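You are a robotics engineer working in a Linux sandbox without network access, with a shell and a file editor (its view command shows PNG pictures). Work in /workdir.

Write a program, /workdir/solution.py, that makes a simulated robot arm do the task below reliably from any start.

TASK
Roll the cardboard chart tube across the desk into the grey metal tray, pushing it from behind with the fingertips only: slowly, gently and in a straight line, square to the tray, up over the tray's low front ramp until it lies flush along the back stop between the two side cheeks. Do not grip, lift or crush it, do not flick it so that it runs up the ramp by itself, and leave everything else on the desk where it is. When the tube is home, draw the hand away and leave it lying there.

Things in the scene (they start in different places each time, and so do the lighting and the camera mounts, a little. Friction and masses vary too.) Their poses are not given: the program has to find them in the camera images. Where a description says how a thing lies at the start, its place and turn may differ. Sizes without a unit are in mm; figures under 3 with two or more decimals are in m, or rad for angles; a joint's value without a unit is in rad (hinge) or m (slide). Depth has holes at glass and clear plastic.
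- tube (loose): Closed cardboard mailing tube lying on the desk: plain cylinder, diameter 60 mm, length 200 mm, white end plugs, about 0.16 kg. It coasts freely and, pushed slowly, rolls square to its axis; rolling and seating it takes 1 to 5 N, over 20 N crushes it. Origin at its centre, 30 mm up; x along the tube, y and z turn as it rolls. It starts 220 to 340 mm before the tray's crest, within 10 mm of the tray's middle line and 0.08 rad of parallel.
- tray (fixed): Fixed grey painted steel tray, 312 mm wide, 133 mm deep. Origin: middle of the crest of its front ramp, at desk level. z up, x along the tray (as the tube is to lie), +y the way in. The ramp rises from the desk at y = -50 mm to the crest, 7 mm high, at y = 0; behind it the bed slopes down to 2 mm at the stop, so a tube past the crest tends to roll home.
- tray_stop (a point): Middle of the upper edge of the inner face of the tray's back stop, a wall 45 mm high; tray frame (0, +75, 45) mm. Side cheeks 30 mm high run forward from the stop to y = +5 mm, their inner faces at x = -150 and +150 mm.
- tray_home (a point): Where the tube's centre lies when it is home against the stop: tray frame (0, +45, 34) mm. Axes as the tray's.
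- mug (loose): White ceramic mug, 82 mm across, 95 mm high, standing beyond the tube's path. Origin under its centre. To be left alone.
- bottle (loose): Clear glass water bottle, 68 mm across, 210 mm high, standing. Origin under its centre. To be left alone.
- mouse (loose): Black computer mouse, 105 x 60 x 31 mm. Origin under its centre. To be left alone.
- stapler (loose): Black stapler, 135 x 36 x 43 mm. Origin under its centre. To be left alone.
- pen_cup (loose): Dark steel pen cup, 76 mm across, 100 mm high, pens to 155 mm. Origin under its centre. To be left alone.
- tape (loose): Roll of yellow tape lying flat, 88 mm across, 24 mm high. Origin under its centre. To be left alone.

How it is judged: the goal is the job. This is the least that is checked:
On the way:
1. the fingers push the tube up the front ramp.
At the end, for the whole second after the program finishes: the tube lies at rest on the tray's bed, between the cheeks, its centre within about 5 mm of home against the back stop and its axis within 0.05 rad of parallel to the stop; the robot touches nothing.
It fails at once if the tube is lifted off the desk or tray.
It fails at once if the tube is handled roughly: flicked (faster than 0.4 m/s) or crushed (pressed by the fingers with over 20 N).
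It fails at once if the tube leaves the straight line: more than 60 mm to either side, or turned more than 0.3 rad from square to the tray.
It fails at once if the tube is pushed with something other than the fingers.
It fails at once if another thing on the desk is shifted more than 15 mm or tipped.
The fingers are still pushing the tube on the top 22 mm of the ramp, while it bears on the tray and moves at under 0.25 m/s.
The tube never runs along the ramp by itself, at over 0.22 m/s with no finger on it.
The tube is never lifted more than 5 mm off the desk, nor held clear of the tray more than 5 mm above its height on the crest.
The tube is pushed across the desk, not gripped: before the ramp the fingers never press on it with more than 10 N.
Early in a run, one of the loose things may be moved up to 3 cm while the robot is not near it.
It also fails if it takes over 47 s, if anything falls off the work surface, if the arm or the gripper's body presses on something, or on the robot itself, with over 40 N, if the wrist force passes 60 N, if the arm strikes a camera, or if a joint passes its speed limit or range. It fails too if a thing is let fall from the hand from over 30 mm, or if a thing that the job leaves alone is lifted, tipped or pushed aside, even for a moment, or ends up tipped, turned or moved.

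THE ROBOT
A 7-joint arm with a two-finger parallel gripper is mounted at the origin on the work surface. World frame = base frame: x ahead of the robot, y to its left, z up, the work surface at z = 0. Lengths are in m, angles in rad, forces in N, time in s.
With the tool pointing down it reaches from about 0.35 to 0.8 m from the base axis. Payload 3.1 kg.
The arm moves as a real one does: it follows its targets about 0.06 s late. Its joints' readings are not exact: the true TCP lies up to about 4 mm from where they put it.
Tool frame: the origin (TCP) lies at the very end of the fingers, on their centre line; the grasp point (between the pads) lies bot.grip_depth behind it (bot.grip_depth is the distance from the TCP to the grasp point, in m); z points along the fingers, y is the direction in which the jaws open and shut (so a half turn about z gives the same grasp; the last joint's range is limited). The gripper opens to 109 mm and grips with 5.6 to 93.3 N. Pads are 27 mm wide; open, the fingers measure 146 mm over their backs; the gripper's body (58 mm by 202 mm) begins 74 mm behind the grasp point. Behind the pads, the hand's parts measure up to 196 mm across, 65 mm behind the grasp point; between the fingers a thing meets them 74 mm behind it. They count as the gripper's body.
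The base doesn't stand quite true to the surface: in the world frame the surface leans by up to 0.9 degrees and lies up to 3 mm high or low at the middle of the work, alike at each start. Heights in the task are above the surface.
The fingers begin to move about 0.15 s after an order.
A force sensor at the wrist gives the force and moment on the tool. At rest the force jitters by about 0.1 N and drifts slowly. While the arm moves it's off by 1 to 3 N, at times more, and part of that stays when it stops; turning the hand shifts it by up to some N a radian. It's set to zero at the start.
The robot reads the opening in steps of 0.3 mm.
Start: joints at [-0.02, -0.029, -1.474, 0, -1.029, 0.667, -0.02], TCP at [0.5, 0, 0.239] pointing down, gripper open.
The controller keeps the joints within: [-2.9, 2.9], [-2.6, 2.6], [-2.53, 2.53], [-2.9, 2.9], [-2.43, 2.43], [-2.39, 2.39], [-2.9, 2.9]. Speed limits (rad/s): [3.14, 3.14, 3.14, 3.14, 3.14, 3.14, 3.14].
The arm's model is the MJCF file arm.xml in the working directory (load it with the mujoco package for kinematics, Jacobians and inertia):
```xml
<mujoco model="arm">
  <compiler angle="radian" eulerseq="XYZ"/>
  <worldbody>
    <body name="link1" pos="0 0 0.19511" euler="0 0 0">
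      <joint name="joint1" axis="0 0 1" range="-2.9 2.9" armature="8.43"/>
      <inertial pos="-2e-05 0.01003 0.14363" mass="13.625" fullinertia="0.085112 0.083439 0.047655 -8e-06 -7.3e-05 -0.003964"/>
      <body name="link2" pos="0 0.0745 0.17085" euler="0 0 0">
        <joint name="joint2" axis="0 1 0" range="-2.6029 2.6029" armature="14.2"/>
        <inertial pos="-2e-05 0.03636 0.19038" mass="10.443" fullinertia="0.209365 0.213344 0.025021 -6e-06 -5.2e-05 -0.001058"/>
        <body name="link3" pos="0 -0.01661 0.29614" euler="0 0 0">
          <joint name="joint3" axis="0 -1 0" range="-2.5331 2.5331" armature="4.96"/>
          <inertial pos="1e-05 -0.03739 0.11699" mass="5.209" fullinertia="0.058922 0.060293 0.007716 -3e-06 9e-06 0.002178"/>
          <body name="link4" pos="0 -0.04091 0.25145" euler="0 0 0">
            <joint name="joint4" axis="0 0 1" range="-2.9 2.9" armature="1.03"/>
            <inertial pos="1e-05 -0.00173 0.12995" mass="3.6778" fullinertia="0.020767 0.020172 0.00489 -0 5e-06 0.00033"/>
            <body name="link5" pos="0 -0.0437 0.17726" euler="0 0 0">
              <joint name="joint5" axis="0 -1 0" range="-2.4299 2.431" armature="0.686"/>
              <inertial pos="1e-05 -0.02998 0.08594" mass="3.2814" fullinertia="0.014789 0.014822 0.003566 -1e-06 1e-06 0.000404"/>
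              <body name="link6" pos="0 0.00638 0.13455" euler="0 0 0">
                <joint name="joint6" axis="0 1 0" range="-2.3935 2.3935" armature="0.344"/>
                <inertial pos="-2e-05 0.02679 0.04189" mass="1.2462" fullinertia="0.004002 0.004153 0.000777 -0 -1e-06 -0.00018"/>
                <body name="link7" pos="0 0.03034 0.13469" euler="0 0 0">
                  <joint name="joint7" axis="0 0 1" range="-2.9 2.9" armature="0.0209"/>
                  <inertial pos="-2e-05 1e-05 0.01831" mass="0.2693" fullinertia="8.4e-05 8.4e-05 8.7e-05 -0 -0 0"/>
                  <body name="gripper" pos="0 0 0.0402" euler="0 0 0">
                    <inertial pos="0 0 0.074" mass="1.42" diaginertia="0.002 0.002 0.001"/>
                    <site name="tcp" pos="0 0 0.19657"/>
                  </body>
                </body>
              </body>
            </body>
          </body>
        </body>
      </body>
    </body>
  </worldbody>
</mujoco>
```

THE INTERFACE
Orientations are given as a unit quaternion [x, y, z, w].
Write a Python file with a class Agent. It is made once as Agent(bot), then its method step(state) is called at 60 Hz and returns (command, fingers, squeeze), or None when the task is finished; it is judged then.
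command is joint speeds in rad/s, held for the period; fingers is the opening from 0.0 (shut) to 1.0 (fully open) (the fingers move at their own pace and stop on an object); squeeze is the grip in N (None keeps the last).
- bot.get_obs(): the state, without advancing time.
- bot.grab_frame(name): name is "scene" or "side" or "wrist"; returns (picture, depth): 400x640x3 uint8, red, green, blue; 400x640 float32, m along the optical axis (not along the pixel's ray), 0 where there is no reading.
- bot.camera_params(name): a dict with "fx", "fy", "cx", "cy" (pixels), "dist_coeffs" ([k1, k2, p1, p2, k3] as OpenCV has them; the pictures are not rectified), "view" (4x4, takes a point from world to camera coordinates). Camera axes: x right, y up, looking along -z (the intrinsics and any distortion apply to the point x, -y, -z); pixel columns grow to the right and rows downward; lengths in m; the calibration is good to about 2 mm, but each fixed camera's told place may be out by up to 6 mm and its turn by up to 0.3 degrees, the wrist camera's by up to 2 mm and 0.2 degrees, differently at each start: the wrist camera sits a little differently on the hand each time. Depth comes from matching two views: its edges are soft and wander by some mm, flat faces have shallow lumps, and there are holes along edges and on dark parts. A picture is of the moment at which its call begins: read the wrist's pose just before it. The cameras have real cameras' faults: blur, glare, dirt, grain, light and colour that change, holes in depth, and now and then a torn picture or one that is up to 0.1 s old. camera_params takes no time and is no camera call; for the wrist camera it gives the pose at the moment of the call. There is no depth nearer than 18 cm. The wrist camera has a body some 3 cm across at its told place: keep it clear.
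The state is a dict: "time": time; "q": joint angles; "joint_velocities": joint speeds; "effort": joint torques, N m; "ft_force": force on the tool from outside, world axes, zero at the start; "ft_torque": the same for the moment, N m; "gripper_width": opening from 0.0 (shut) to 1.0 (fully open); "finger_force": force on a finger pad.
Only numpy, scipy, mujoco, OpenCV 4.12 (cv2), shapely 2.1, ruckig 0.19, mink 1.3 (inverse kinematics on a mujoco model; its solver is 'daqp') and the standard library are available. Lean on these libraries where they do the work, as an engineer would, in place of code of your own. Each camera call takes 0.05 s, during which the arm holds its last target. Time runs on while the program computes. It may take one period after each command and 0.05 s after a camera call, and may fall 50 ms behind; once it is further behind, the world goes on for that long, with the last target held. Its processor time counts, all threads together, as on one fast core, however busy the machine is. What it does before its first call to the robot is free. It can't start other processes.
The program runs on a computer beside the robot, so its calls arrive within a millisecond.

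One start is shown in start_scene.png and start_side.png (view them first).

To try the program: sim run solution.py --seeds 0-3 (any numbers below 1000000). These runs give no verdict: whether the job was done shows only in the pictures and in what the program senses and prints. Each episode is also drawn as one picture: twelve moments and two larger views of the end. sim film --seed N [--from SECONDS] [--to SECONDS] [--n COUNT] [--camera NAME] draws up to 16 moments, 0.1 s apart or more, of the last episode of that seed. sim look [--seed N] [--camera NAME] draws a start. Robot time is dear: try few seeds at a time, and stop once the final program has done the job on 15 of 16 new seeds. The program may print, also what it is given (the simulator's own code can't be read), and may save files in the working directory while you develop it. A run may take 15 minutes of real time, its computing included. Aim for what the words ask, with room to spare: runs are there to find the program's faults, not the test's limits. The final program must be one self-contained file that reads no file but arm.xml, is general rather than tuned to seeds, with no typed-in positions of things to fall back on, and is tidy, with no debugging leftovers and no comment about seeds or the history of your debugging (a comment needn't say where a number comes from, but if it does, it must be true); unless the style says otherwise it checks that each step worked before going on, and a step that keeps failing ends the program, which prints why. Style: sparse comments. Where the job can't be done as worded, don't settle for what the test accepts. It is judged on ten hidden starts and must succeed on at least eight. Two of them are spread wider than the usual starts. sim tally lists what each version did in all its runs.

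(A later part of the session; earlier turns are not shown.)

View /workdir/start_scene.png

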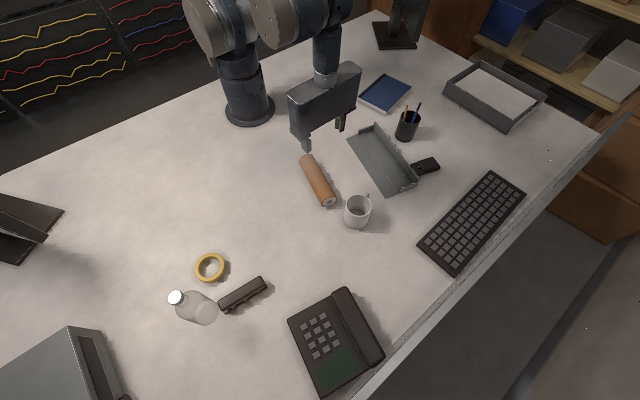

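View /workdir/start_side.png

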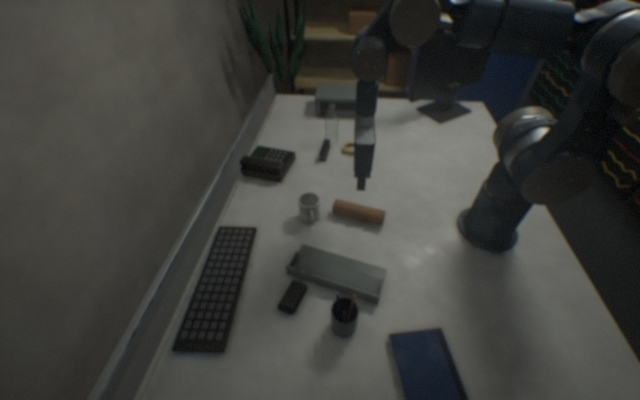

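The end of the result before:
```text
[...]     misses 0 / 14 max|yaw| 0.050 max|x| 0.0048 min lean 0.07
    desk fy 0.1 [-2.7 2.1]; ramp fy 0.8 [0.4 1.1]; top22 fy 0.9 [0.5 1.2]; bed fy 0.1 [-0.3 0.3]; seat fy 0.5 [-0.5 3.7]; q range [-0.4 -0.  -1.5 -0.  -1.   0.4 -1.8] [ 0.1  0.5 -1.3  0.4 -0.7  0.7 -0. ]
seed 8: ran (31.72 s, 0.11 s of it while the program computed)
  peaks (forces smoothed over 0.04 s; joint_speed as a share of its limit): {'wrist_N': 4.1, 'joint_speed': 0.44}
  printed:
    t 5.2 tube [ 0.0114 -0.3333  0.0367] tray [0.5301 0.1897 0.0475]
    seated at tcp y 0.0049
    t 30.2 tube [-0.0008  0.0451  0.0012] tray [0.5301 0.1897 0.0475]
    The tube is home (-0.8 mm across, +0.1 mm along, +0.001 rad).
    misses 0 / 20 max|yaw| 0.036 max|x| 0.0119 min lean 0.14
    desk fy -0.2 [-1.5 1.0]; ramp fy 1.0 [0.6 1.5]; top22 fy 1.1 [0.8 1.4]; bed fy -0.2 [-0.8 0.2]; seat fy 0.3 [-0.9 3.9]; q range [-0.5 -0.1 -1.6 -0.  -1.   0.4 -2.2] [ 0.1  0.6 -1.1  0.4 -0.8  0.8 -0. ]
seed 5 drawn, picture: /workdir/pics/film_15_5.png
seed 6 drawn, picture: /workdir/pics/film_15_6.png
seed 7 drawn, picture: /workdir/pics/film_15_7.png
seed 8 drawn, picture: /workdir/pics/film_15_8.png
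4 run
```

```bash
cd /workdir; 
(cat solution.py devtail.py; cat <<'E'
VERBOSE=0
def track_tube(*a): return None
E
) > f1.py
(cat solution.py devtail.py; cat <<'E'
VERBOSE=0
_B2=Agent
class Agent(_B2):
    done=False
    def track(s,t):
        if t[1]>-.17 and not s.done: s.done=True; raise Failure('injected')
        return super().track(t)
E
) > f2.py
(cat solution.py devtail.py; cat <<'E'
VERBOSE=1
_B2=Agent
class Agent(_B2):
    def measure_tray(s):
        yield from super().measure_tray(); s.tray=absolute(s.tray,[-.02,0,0])
E
) > f3.py
sim run f1.py --seeds 2; sim run f2.py --seeds 7; sim run f3.py --seeds 2
```

```text
seed 2: ran (28.45 s)
  peaks (forces smoothed over 0.04 s; joint_speed as a share of its limit): {'wrist_N': 3.16, 'joint_speed': 0.41}
  printed:
    t 4.6 tube [ 0.0057 -0.2515 -0.0692] tray [0.5403 0.2283 6.0166]
    seated at tcp y 0.0064
    t 26.9 tube [-0.0037  0.045  -0.    ] tray [0.5403 0.2283 6.0166]
    The tube is home (-3.7 mm across, -0.0 mm along, -0.000 rad).
    misses 15 / 15 max|yaw| 0.069 max|x| 0.0072 min lean 0.07
    desk fy 0.3 [-0.9 1.5]; ramp fy 1.5 [0.8 2.0]; top22 fy 1.5 [1.0 1.7]; bed fy -0.1 [-0.5 0.2]; seat fy 0.3 [-0.5 3.1]; q range [-0.4 -0.1 -1.9 -0.  -1.   0.3 -1.8] [ 0.2  0.2 -1.5  0.4 -0.8  0.7 -0. ]
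seed 2 drawn, picture: /workdir/pics/film_16_2.png
1 run
seed 7: ran (36.27 s)
  peaks (forces smoothed over 0.04 s; joint_speed as a share of its limit): {'wrist_N': 3.98, 'joint_speed': 0.44}
  printed:
    t 4.6 tube [-0.0019 -0.2348  0.0528] tray [0.6319 0.1929 6.0876]
    Push broken off: injected.
    t 15.7 tube [-0.0042 -0.1595  0.0146] tray [0.6319 0.1929 6.0876]
    seated at tcp y 0.0057
    t 34.7 tube [-0.0008  0.0448  0.0024] tray [0.6319 0.1929 6.0876]
    The tube is home (-0.8 mm across, -0.2 mm along, +0.002 rad).
    misses 0 / 16 max|yaw| 0.051 max|x| 0.0046 min lean 0.07
    desk fy 0.0 [-1.0 1.4]; ramp fy 0.9 [0.6 1.4]; top22 fy 0.9 [0.6 1.2]; bed fy 0.1 [-0.2 0.4]; seat fy 0.6 [-0.2 4.0]; q range [-0.4 -0.  -1.5 -0.  -1.   0.4 -1.8] [ 0.1  0.5 -1.3  0.4 -0.7  0.7 -0. ]
seed 7 drawn, picture: /workdir/pics/film_17_7.png
1 run
seed 2: ran (28.92 s)
  peaks (forces smoothed over 0.04 s; joint_speed as a share of its limit): {'wrist_N': 3.62, 'joint_speed': 0.41}
  printed:
    t 4.6 tube [ 0.0257 -0.2515 -0.0692] tray [0.521  0.2336 6.0166]
    seated at tcp y 0.0062
    t 27.4 tube [-0.0001  0.0447  0.0005] tray [0.521  0.2336 6.0166]
    The tube is home (-0.1 mm across, -0.3 mm along, +0.001 rad).
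    [[ 5.9     0.0264 -0.2517 -0.0707  0.1064  0.14   -0.1     0.    ]
     [ 8.6833  0.0255 -0.251  -0.0728  0.1093  0.07   -0.0392  0.    ]
     [ 9.8167  0.024  -0.2346  0.0157  0.1097  0.07   -0.8908  0.    ]
     [10.95    0.0206 -0.2107  0.0988  0.1022  0.1527 -0.5665  0.    ]
     [12.0833  0.0174 -0.1785  0.0989  0.1036  0.25    0.0943  0.    ]
     [13.2167  0.0138 -0.1483  0.0991  0.101   0.25   -0.0774  0.    ]
     [14.35    0.0105 -0.1169  0.0976  0.0998  0.25    0.2878  0.    ]
     [15.4833  0.0071 -0.0857  0.0981  0.0976  0.25   -0.1012  0.    ]]
    misses 0 / 16 max|yaw| 0.101 max|x| 0.0269 min lean 0.07
    desk fy 0.2 [-1.0 1.5]; ramp fy 1.5 [0.7 1.9]; top22 fy 1.5 [1.3 1.9]; bed fy 0.0 [-0.4 0.3]; seat fy 0.4 [-0.4 3.5]; q range [-0.4 -0.1 -1.9 -0.  -1.   0.3 -1.8] [ 0.2  0.2 -1.5  0.4 -0.8  0.7 -0. ]
seed 2 drawn, picture: /workdir/pics/film_18_2.png
1 run
```

```bash
cd /workdir; sed -n 1,40p solution.py; sed -n '/^class Agent/,$p' solution.py; awk 'length>120' solution.py; sim run solution.py --seeds 100-107
```

```text
"""Roll the chart tube into the tray with the fingertips.

A fixed camera finds tube and tray roughly and the wrist camera measures them. The open fingers
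then push from behind. With the fingertips leading (the hand leaning back) the tube rolls freely;
with the hand nearly upright the pads brake it and it turns to lie along them, which steers it.
"""
from collections import deque

import cv2
import mink
import mujoco
import numpy as np
import ruckig
from scipy import ndimage
from scipy.optimize import least_squares
from scipy.spatial.transform import Rotation

DT = 1 / 60

TUBE_R, TUBE_LEN = 0.030, 0.200
RAMP_FOOT, CREST_H, BED_END_H = -0.050, 0.007, 0.002
STOP_Y, STOP_H, TRAY_BACK = 0.075, 0.045, 0.083
CHEEK_IN, CHEEK_OUT, CHEEK_FRONT, CHEEK_H = 0.150, 0.156, 0.005, 0.030
HOME_Y, HOME_Z = 0.045, 0.034
HOME_TOLERANCE = np.array([0.005, 0.004, 0.03])

PAD_HALF_WIDTH, FINGER_OFFSET, TIP_HEIGHT = 0.0135, 0.065, 0.014
LEAN_STEER, LEAN_ROLL, LEAN_RAMP, LEAN_RATE = 0.07, 0.25, 0.38, 0.16
PUSH_SPEED, SEAT_SPEED, PUSH_ACCEL = 0.03, 0.004, 0.06
SEAT_FORCE, JAM_FORCE, BUMP_FORCE = 2.0, 7.0, 12.0
MAX_HEADING, AIM_Y, SEAT_FROM_Y = 0.17, -0.01, 0.036
LOOK_HEIGHT, TRACK_PERIOD = 0.15, 0.5
TIME_LIMIT, PUSH_OVERHEAD = 47.0, 14.0

# Fingers down, jaws along x, wrist camera on the +y side.
HAND_DOWN = Rotation.from_euler("ZY", [np.pi / 2, np.pi])


class Failure(Exception):
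    pass
class Agent:
    def __init__(self, bot):
        self.arm = Arm()
        self.bot = bot
        self.rays = {name: pixel_rays(bot.camera_params(name)) for name in ("scene", "side", "wrist")}
        self.plane = np.zeros(3)
        self.tray = None
        self.sight_shift = np.zeros(3)
        self.job = self.run()

    def step(self, state):
        self.arm.sense(state)
        speed = next(self.job, None)
        return None if speed is None else (speed, 1.0, None)

    def run(self):
        try:
            tube = self.survey()
            yield from self.measure_tray()
            yield from self.bring_home(relative(self.tray, tube))
        except Failure as failure:
            print(f"Stopped: {failure}.")
        yield from self.arm.hold(0.2)

    def bring_home(self, tube):
        """Look and push in turn until the tube is seen at home. Tube places are in the tray's frame."""
        for pushes_left in (3, 2, 1, 0):
            tube = yield from self.measure_tube(tube)
            error = tube - [0, HOME_Y, 0]
            where = f"{error[0] * 1000:+.1f} mm across, {error[1] * 1000:+.1f} mm along, {error[2]:+.3f} rad"
            at_home = np.abs(error) < HOME_TOLERANCE
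            if at_home.all():
                print(f"The tube is home ({where}).")
                return
            if at_home[1:].all():
                raise Failure(f"the tube lies along the stop but off its middle ({where})")
            if not pushes_left or self.arm.state["time"] - error[1] / PUSH_SPEED + PUSH_OVERHEAD > TIME_LIMIT:
                raise Failure(f"the tube is not home ({where}) and no tries or time are left")
            try:
                yield from self.push(tube)
            except Failure as failure:
                print(f"Push broken off: {failure}.")
            tube = yield from self.withdraw()

    def desk_z(self, xy):
        return self.plane @ [xy[0], xy[1], 1]

    def pose_over(self, x, y, height, lean, turn=0.0):
        xy = to_world(self.tray, [x, y])
        yaw = wrap(self.tray[2] + np.pi / 2) - np.pi / 2
        return np.r_[xy, height + self.desk_z(xy), yaw + turn, lean]

    def pose_behind(self, x, y, turn, lean, lift=0.0):
        """Pose in which both fingers touch a tube that lies at (x, y, turn)."""
        gap = (TUBE_R + PAD_HALF_WIDTH - (TUBE_R - TIP_HEIGHT) * np.sin(lean)) / np.cos(lean)
        height = TIP_HEIGHT + np.interp(y, [RAMP_FOOT, 0], [0, HOME_Z - TUBE_R]) + lift
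        return self.pose_over(x + gap * np.sin(turn), y - gap * np.cos(turn), height, lean, turn)

    def cloud(self, camera):
        view = self.bot.camera_params(camera)["view"]
        return desk_cloud(self.rays[camera], view, self.bot.grab_frame(camera)[1])

    def survey(self):
        """Rough places from the fixed cameras: stores the tray's and returns the tube's."""
        for camera in ("side", "scene") * 3:
            cloud, _ = self.cloud(camera)
            tube = find_tube(cloud)
            self.tray = None if tube is None else find_tray(cloud, tube)
            if self.tray is None:
                problem = "the tube was not found" if tube is None else "the tray was not found"
            elif lane_blocked(cloud, self.tray, relative(self.tray, tube)):
                problem = "something stands in the tube's lane"
            else:
                return tube
        raise Failure(problem)

    def measure(self, name, poses, fit):
        """Mean of two wrist-camera fits that agree, from the first pose that gives them."""
        for pose in poses:
            yield from self.arm.move(pose)
            yield from self.arm.hold(0.3)
            found = []
            for _ in range(4):
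                yield from self.arm.hold(0.1)
                cloud, plane = self.cloud("wrist")
                place = fit(cloud)
                if place is None:
                    continue
                for other, other_plane in found:
                    if (np.abs(place - other) < [0.002, 0.002, 0.012]).all():
                        self.plane = (plane + other_plane) / 2
                        return (place + other) / 2
                found.append((place, plane))
        raise Failure(f"the wrist camera could not measure the {name}")

    def measure_tray(self):
        poses = [self.pose_over(0, y, height, LEAN_ROLL) for y, height in ((-0.04, LOOK_HEIGHT), (-0.07, 0.23))]
        self.tray = yield from self.measure("tray", poses, lambda cloud: fit_tray(cloud, self.tray))

    def measure_tube(self, guess):
        def fit(cloud):
            cloud = cloud[to_local(self.tray, cloud)[:, 1] < STOP_Y - 0.005]
            rough = find_tube(cloud)
            if rough is None:
                return None
            on_bed = to_local(self.tray, rough)[1] > 0
            found = fit_tube(cloud, rough, HOME_Z if on_bed else TUBE_R)
            if found is None or abs(found[1] - TUBE_LEN) > 0.012 or found[2] < 0.8:
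                return None
            return relative(self.tray, found[0])

        poses = [self.pose_over(guess[0], guess[1] - back, height, LEAN_ROLL)
                 for back, height in ((0.075, LOOK_HEIGHT), (0.09, 0.26))]
        return (yield from self.measure("tube", poses, fit))

    def track(self, tube):
        """The tube as the wrist camera sees it now, or as given if the picture is of no use."""
        view = self.bot.camera_params("wrist")["view"]
        guess = absolute(self.tray, tube)
        seen = track_tube(self.bot.grab_frame("wrist")[0], self.rays["wrist"], view, guess, self.desk_z(guess))
        return tube if seen is None else relative(self.tray, seen) - self.sight_shift

    def push(self, measured):
        def start_of(tube):
            turn = wanted_heading(tube)
            y = tube[1] - 0.016 - FINGER_OFFSET * abs(turn - tube[2])
            return tube[0], y, turn, max(2 * LEAN_STEER, least_lean(y))

        on_desk = measured[1] < RAMP_FOOT
        yield from self.arm.move(self.pose_behind(*start_of(measured), lift=0.065), speed=0.2)
        yield from self.arm.hold(0.25)
        tube = self.track(measured) if on_desk else measured
        start = start_of(tube)
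        yield from self.arm.move(self.pose_behind(*start, lift=0.065), speed=0.1)
        yield from self.arm.move(self.pose_behind(*start), speed=0.07, max_force=JAM_FORCE)
        yield from self.arm.hold(0.3)
        if on_desk:
            # The arm's own errors shift the view as the hand comes down; the still tube shows by how much.
            shift = self.track(measured) - measured
            if np.abs(shift[:2]).max() < 0.004:
                self.sight_shift[0] += shift[0]
        x, y = yield from self.roll(tube.copy(), *start)
        yield from self.seat(x, y)

    def roll(self, tube, x, y, turn, lean):
        """Steer the tube across the desk and over the crest. (x, y, turn) is where the fingers would hold it."""
        rest, speed, since_look = self.arm.force, 0.0, 0.0
        while y < SEAT_FROM_Y:
            speed = slew(speed, np.interp(y, [0.02, SEAT_FROM_Y], [PUSH_SPEED, SEAT_SPEED]), PUSH_ACCEL)
            y += speed * DT
            if y + FINGER_OFFSET * abs(turn - tube[2]) > tube[1]:
                # Between pictures the tube is taken to roll square to its axis and yield to the fingers.
                tube[0] -= speed * DT * np.tan(tube[2])
                tube[1] = max(tube[1], y)
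                tube[2] = slew(tube[2], turn, speed * np.interp(lean, [LEAN_STEER, LEAN_ROLL], [1.6, 0.2]))

            heading = wanted_heading(tube)
            steering = abs(heading - tube[2]) > 0.012
            x += (tube[0] - x - speed * np.tan(turn)) * DT
            turn = slew(turn, heading, 0.06)
            lean = slew(lean, max(LEAN_STEER if steering else LEAN_ROLL, least_lean(y)), LEAN_RATE)
            yield self.arm.servo(self.pose_behind(x, y, turn, lean))
            if np.linalg.norm(self.arm.force - rest) > JAM_FORCE:
                raise Failure("the tube jammed")

            # A picture halts the arm for a moment, so none is taken on the ramp.
            since_look += DT
            if since_look > TRACK_PERIOD and tube[1] < RAMP_FOOT - 0.015:
                tube, since_look = self.track(tube), 0.0
                if abs(tube[0]) > 0.055 or abs(tube[2]) > 0.25:
                    raise Failure("the tube is leaving its lane")
        return x, y

    def seat(self, x, y):
        """Creep on until the stop is felt through the tube."""
        yield from self.arm.hold(0.3)
        rest = self.arm.force
        while y < HOME_Y + 0.01:
            y += SEAT_SPEED * DT
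            yield self.arm.servo(self.pose_behind(x, y, 0.0, LEAN_RAMP))
            if np.linalg.norm(self.arm.force - rest) > SEAT_FORCE:
                return
        raise Failure("the stop was not felt")

    def withdraw(self):
        """Back off the tube, then rise. Returns about where the tube was left."""
        x, y = to_local(self.tray, self.arm.pose)
        yaw, lean = self.arm.pose[3:]
        for height, speed in ((self.arm.pose[2] + 0.002, 0.03), (0.13, 0.15)):
            goal = np.r_[to_world(self.tray, [x, y - 0.02]), height, yaw, lean]
            yield from self.arm.move(goal, speed, max_force=2 * BUMP_FORCE)
        return np.array([x, y + TUBE_R + PAD_HALF_WIDTH, 0.0])
seed 100: ran (29.1 s, 0.05 s of it while the program computed)
  peaks (forces smoothed over 0.04 s; joint_speed as a share of its limit): {'wrist_N': 3.62, 'joint_speed': 0.39}
  printed:
    The tube is home (-1.0 mm across, +0.1 mm along, +0.001 rad).
seed 101: ran (30.63 s, 0.12 s of it while the program computed)
  peaks (forces smoothed over 0.04 s; joint_speed as a share of its limit): {'wrist_N': 4.67, 'joint_speed': 0.4}
  printed:
    The tube is home (-1.1 mm across, +0.3 mm along, -0.000 rad).
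seed 102: ran (29.46 s, 0.11 s of it while the program computed)
  peaks (forces smoothed over 0.04 s; joint_speed as a share of its limit): {'wrist_N': 4.34, 'joint_speed': 0.48}
  printed:
    The tube is home (-0.6 mm across, +0.1 mm along, +0.001 rad).
seed 103: ran (31.79 s, 0.06 s of it while the program computed)
  peaks (forces smoothed over 0.04 s; joint_speed as a share of its limit): {'wrist_N': 5.3, 'joint_speed': 0.44}
  printed:
    The tube is home (-1.1 mm across, +0.1 mm along, +0.002 rad).
seed 104: ran (28.35 s, 0.05 s of it while the program computed)
  peaks (forces smoothed over 0.04 s; joint_speed as a share of its limit): {'wrist_N': 4.1, 'joint_speed': 0.45}
  printed:
    The tube is home (-1.4 mm across, +0.2 mm along, -0.001 rad).
seed 105: ran (30.8 s, 0.1 s of it while the program computed)
  peaks (forces smoothed over 0.04 s; joint_speed as a share of its limit): {'wrist_N': 4.37, 'joint_speed': 0.45}
  printed:
    The tube is home (-1.1 mm across, -0.1 mm along, -0.001 rad).
seed 106: ran (30.47 s, 0.05 s of it while the program computed)
  peaks (forces smoothed over 0.04 s; joint_speed as a share of its limit): {'wrist_N': 3.96, 'joint_speed': 0.45}
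  printed:
    The tube is home (-1.4 mm across, -0.3 mm along, +0.000 rad).
seed 107: ran (31.18 s, 0.05 s of it while the program computed)
  peaks (forces smoothed over 0.04 s; joint_speed as a share of its limit): {'wrist_N': 4.31, 'joint_speed': 0.49}
  printed:
    The tube is home (-2.0 mm across, +0.2 mm along, +0.001 rad).
seed 100 drawn, picture: /workdir/pics/film_26_100.png
seed 101 drawn, picture: /workdir/pics/film_26_101.png
seed 102 drawn, picture: /workdir/pics/film_26_102.png
seed 103 drawn, picture: /workdir/pics/film_26_103.png
seed 104 drawn, picture: /workdir/pics/film_26_104.png
seed 105 drawn, picture: /workdir/pics/film_26_105.png
seed 106 drawn, picture: /workdir/pics/film_26_106.png
seed 107 drawn, picture: /workdir/pics/film_26_107.png
8 run
```

```bash
cd /workdir; cat > sheet.py <<'E'
import cv2,numpy as np,glob,sys
rows=[]
for s in range(int(sys.argv[1]),int(sys.argv[2])+1):
    f=cv2.imread(glob.glob(f'pics/film_*_{s}.png')[0])
    rows.append(np.hstack([f[:225,:300],f[450:675,900:1200],cv2.resize(f[675:,:600],(300,225),interpolation=cv2.INTER_AREA)]))
cv2.imwrite('pics/m.png',np.vstack([np.hstack(rows[i:i+2]) for i in range(0,len(rows),2)]))
E
python sheet.py 100 107; sim film --seed 103 --from 19 --to 28 --n 12 --camera side
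```

View /workdir/pics/m.png

```text
picture: /workdir/pics/part_0_103.png
```

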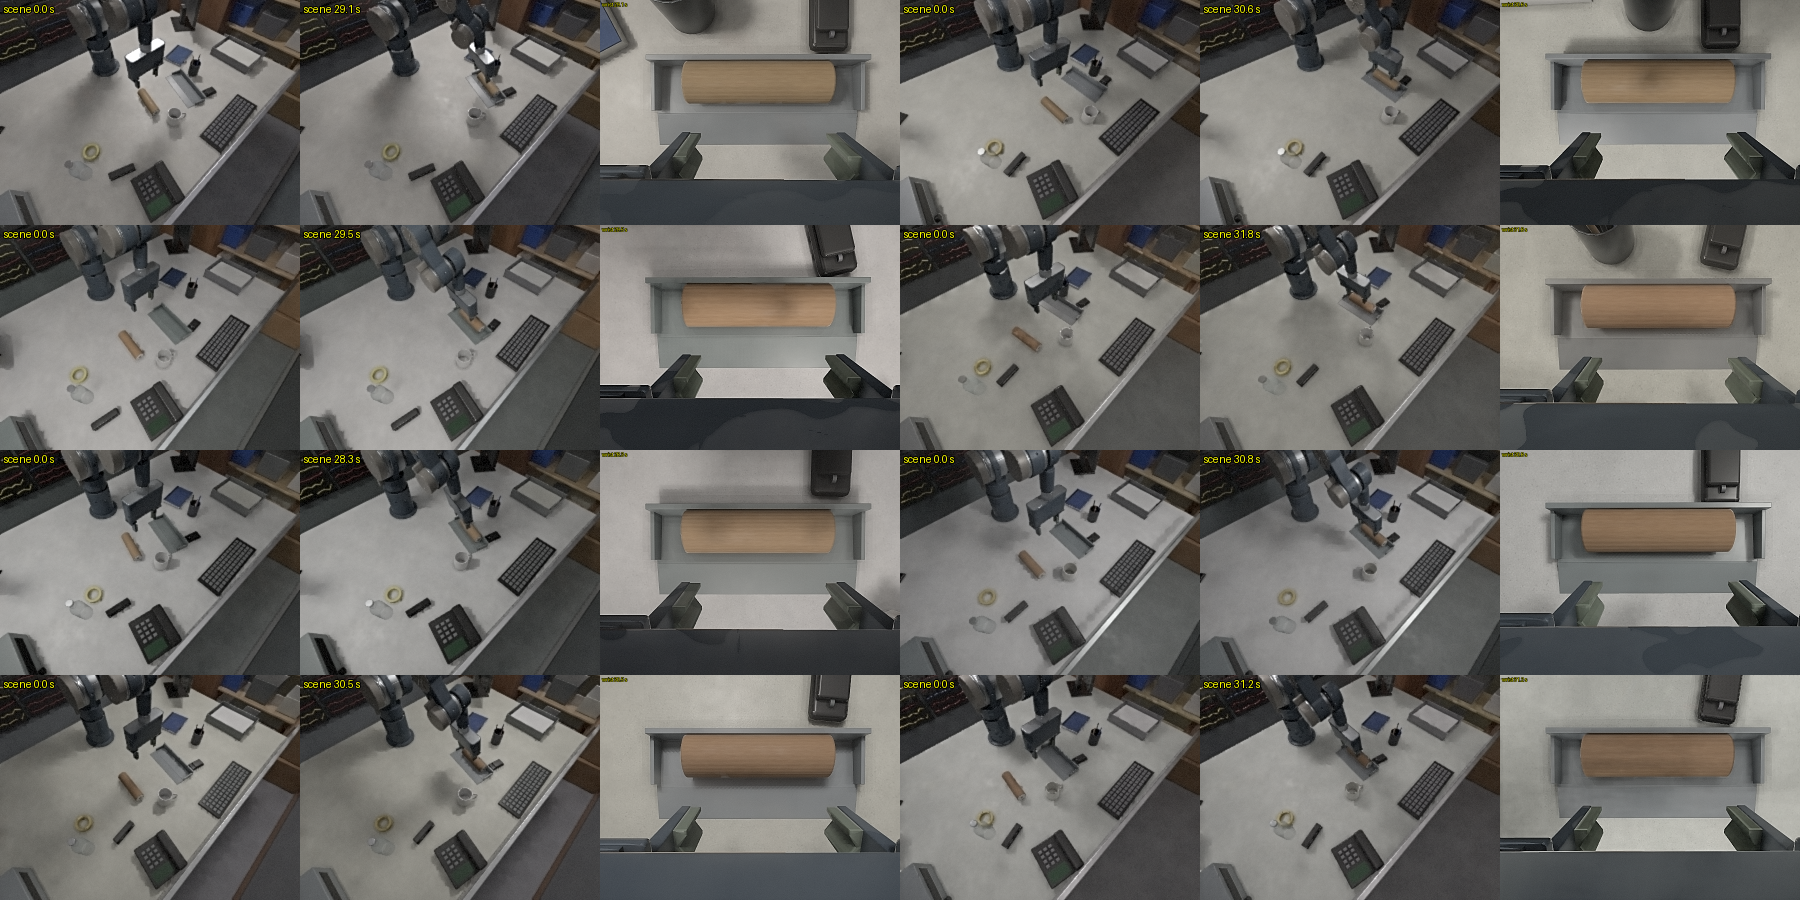

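View /workdir/pics/part_0_103.png

```bash
cd /workdir; sim run solution.py --seeds 108-115 | grep -v drawn; python sheet.py 108 115; sim tally solution.py
```

View /workdir/pics/m.png

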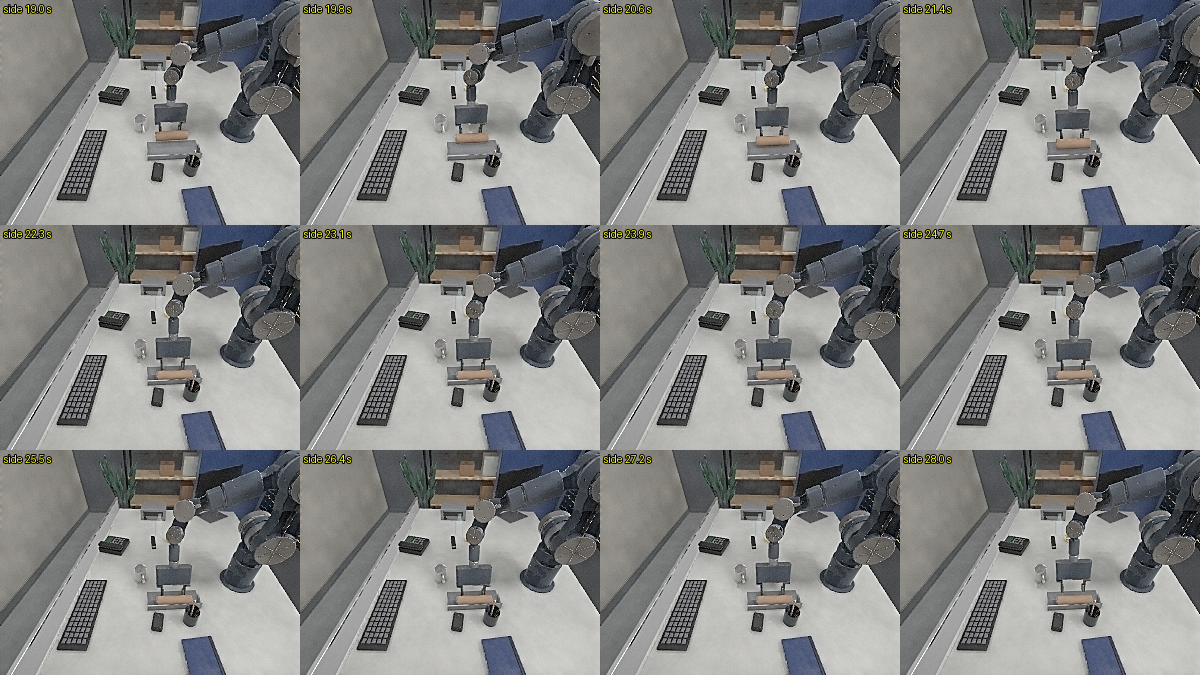

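```text
seed 108: ran (31.72 s, 0.12 s of it while the program computed)
  peaks (forces smoothed over 0.04 s; joint_speed as a share of its limit): {'wrist_N': 4.52, 'joint_speed': 0.5}
  printed:
    The tube is home (-1.3 mm across, +0.3 mm along, +0.000 rad).
seed 109: ran (31.7 s, 0.05 s of it while the program computed)
  peaks (forces smoothed over 0.04 s; joint_speed as a share of its limit): {'wrist_N': 4.83, 'joint_speed': 0.39}
  printed:
    The tube is home (-2.0 mm across, +0.0 mm along, +0.001 rad).
seed 110: ran (27.98 s, 0.05 s of it while the program computed)
  peaks (forces smoothed over 0.04 s; joint_speed as a share of its limit): {'wrist_N': 3.89, 'joint_speed': 0.41}
  printed:
    The tube is home (-1.7 mm across, +0.1 mm along, +0.000 rad).
seed 111: ran (31.52 s, 0.11 s of it while the program computed)
  peaks (forces smoothed over 0.04 s; joint_speed as a share of its limit): {'wrist_N': 4.14, 'joint_speed': 0.48}
  printed:
    The tube is home (-1.5 mm across, -0.0 mm along, +0.000 rad).
seed 112: ran (29.27 s, 0.05 s of it while the program computed)
  peaks (forces smoothed over 0.04 s; joint_speed as a share of its limit): {'wrist_N': 3.63, 'joint_speed': 0.44}
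  printed:
    The tube is home (-1.7 mm across, +0.1 mm along, -0.002 rad).
seed 113: ran (30.08 s, 0.05 s of it while the program computed)
  peaks (forces smoothed over 0.04 s; joint_speed as a share of its limit): {'wrist_N': 4.58, 'joint_speed': 0.46}
  printed:
    The tube is home (-0.9 mm across, +0.0 mm along, +0.001 rad).
seed 114: ran (31.97 s, 0.13 s of it while the program computed)
  peaks (forces smoothed over 0.04 s; joint_speed as a share of its limit): {'wrist_N': 4.39, 'joint_speed': 0.49}
  printed:
    The tube is home (-0.9 mm across, -0.1 mm along, +0.002 rad).
seed 115: ran (28.17 s, 0.05 s of it while the program computed)
  peaks (forces smoothed over 0.04 s; joint_speed as a share of its limit): {'wrist_N': 4.58, 'joint_speed': 0.45}
  printed:
    The tube is home (-2.1 mm across, -0.1 mm along, -0.000 rad).
8 run
version 1, probe.py: 4 runs, on seeds 1-4; peak wrist force 1 N, highest fall 0 mm, largest shift of a thing to be left alone 0 mm
version 2, exp.py: 1 runs, on seeds 2; peak wrist force 10 N, highest fall 0 mm, largest shift of a thing to be left alone 0 mm
version 3, exp.py: 3 runs, on seeds 2-4; peak wrist force 6 N, highest fall 0 mm, largest shift of a thing to be left alone 0 mm
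version 4, dev.py: 3 runs, on seeds 0-2; peak wrist force 6 N, highest fall 0 mm, largest shift of a thing to be left alone 0 mm
version 5, dev.py: 4 runs, on seeds 5-8; peak wrist force 4 N, highest fall 0 mm, largest shift of a thing to be left alone 0 mm
version 6, f1.py: 1 runs, on seeds 2; peak wrist force 3 N, highest fall 0 mm, largest shift of a thing to be left alone 0 mm
version 7, f2.py: 1 runs, on seeds 7; peak wrist force 4 N, highest fall 0 mm, largest shift of a thing to be left alone 0 mm
version 8, f3.py: 1 runs, on seeds 2; peak wrist force 4 N, highest fall 0 mm, largest shift of a thing to be left alone 0 mm
version 9, solution.py as it stands: 16 runs, on seeds 100-115; peak wrist force 5 N, highest fall 0 mm, largest shift of a thing to be left alone 0 mm
```

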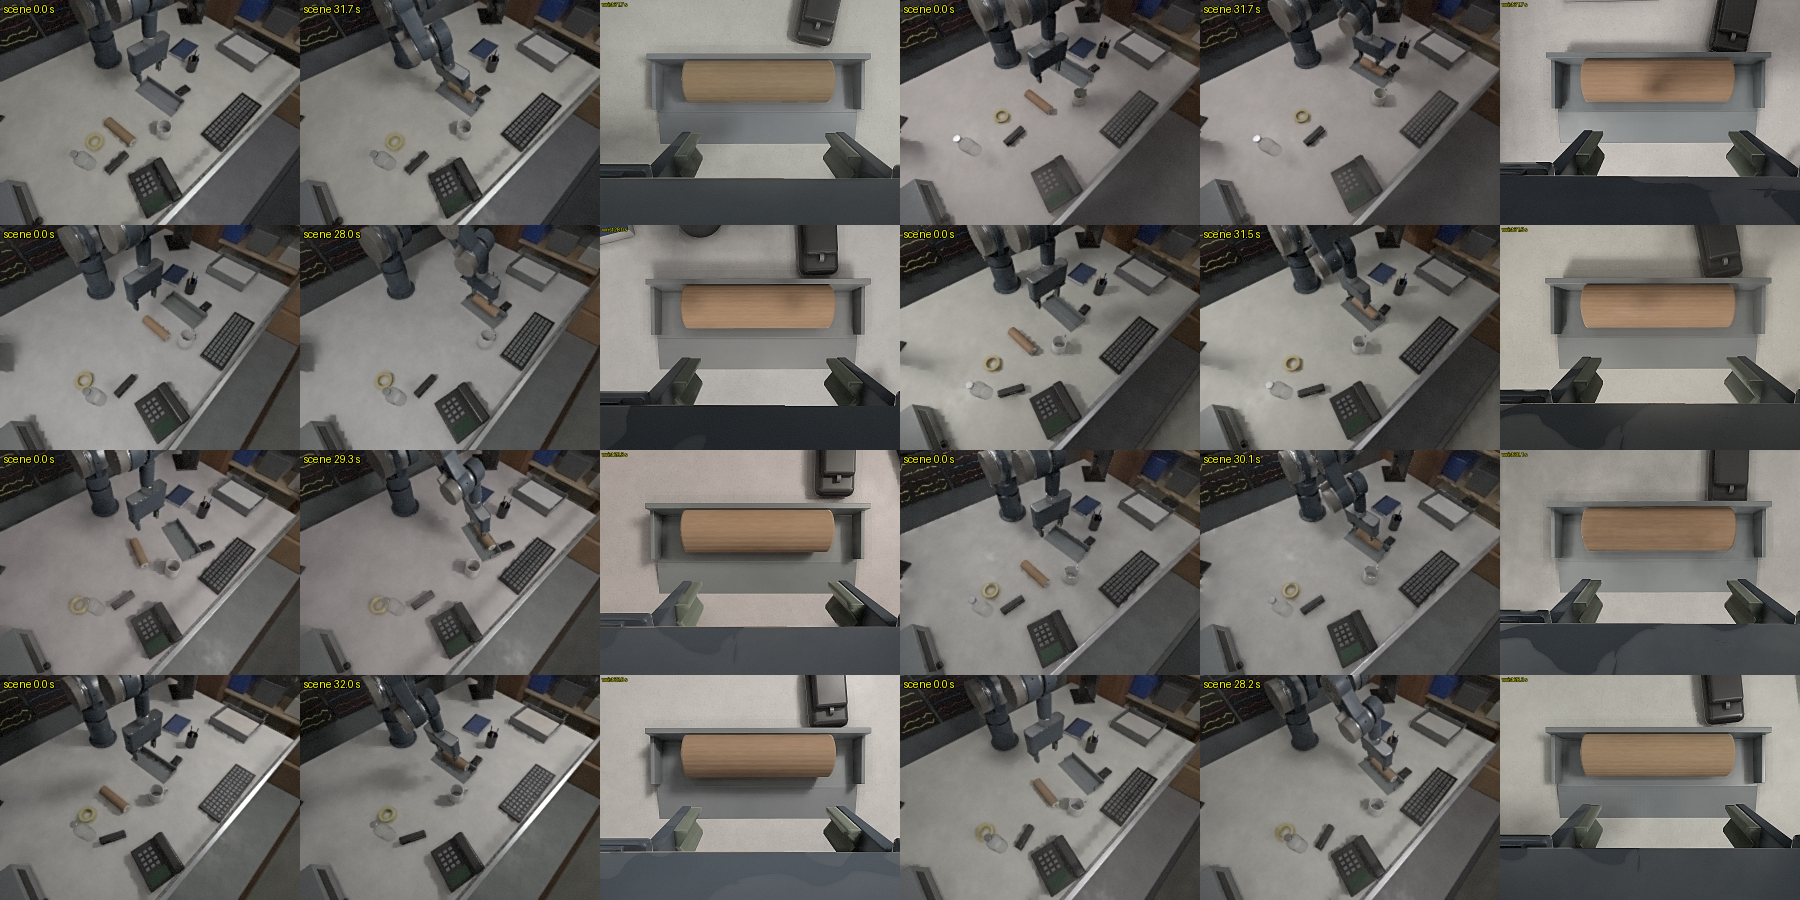

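```bash
cd /workdir; rm -rf data __pycache__ probe.py viz.py part_a.py exp*.py t[1-4].py tmp_s.py dev*.py f[1-3].py sheet.py; ls; sim tally solution.py | tail -1
```

```text
arm.xml
pics
solution.py
start_scene.png
start_side.png
version 9, solution.py as it stands: 16 runs, on seeds 100-115; peak wrist force 5 N, highest fall 0 mm, largest shift of a thing to be left alone 0 mm
```

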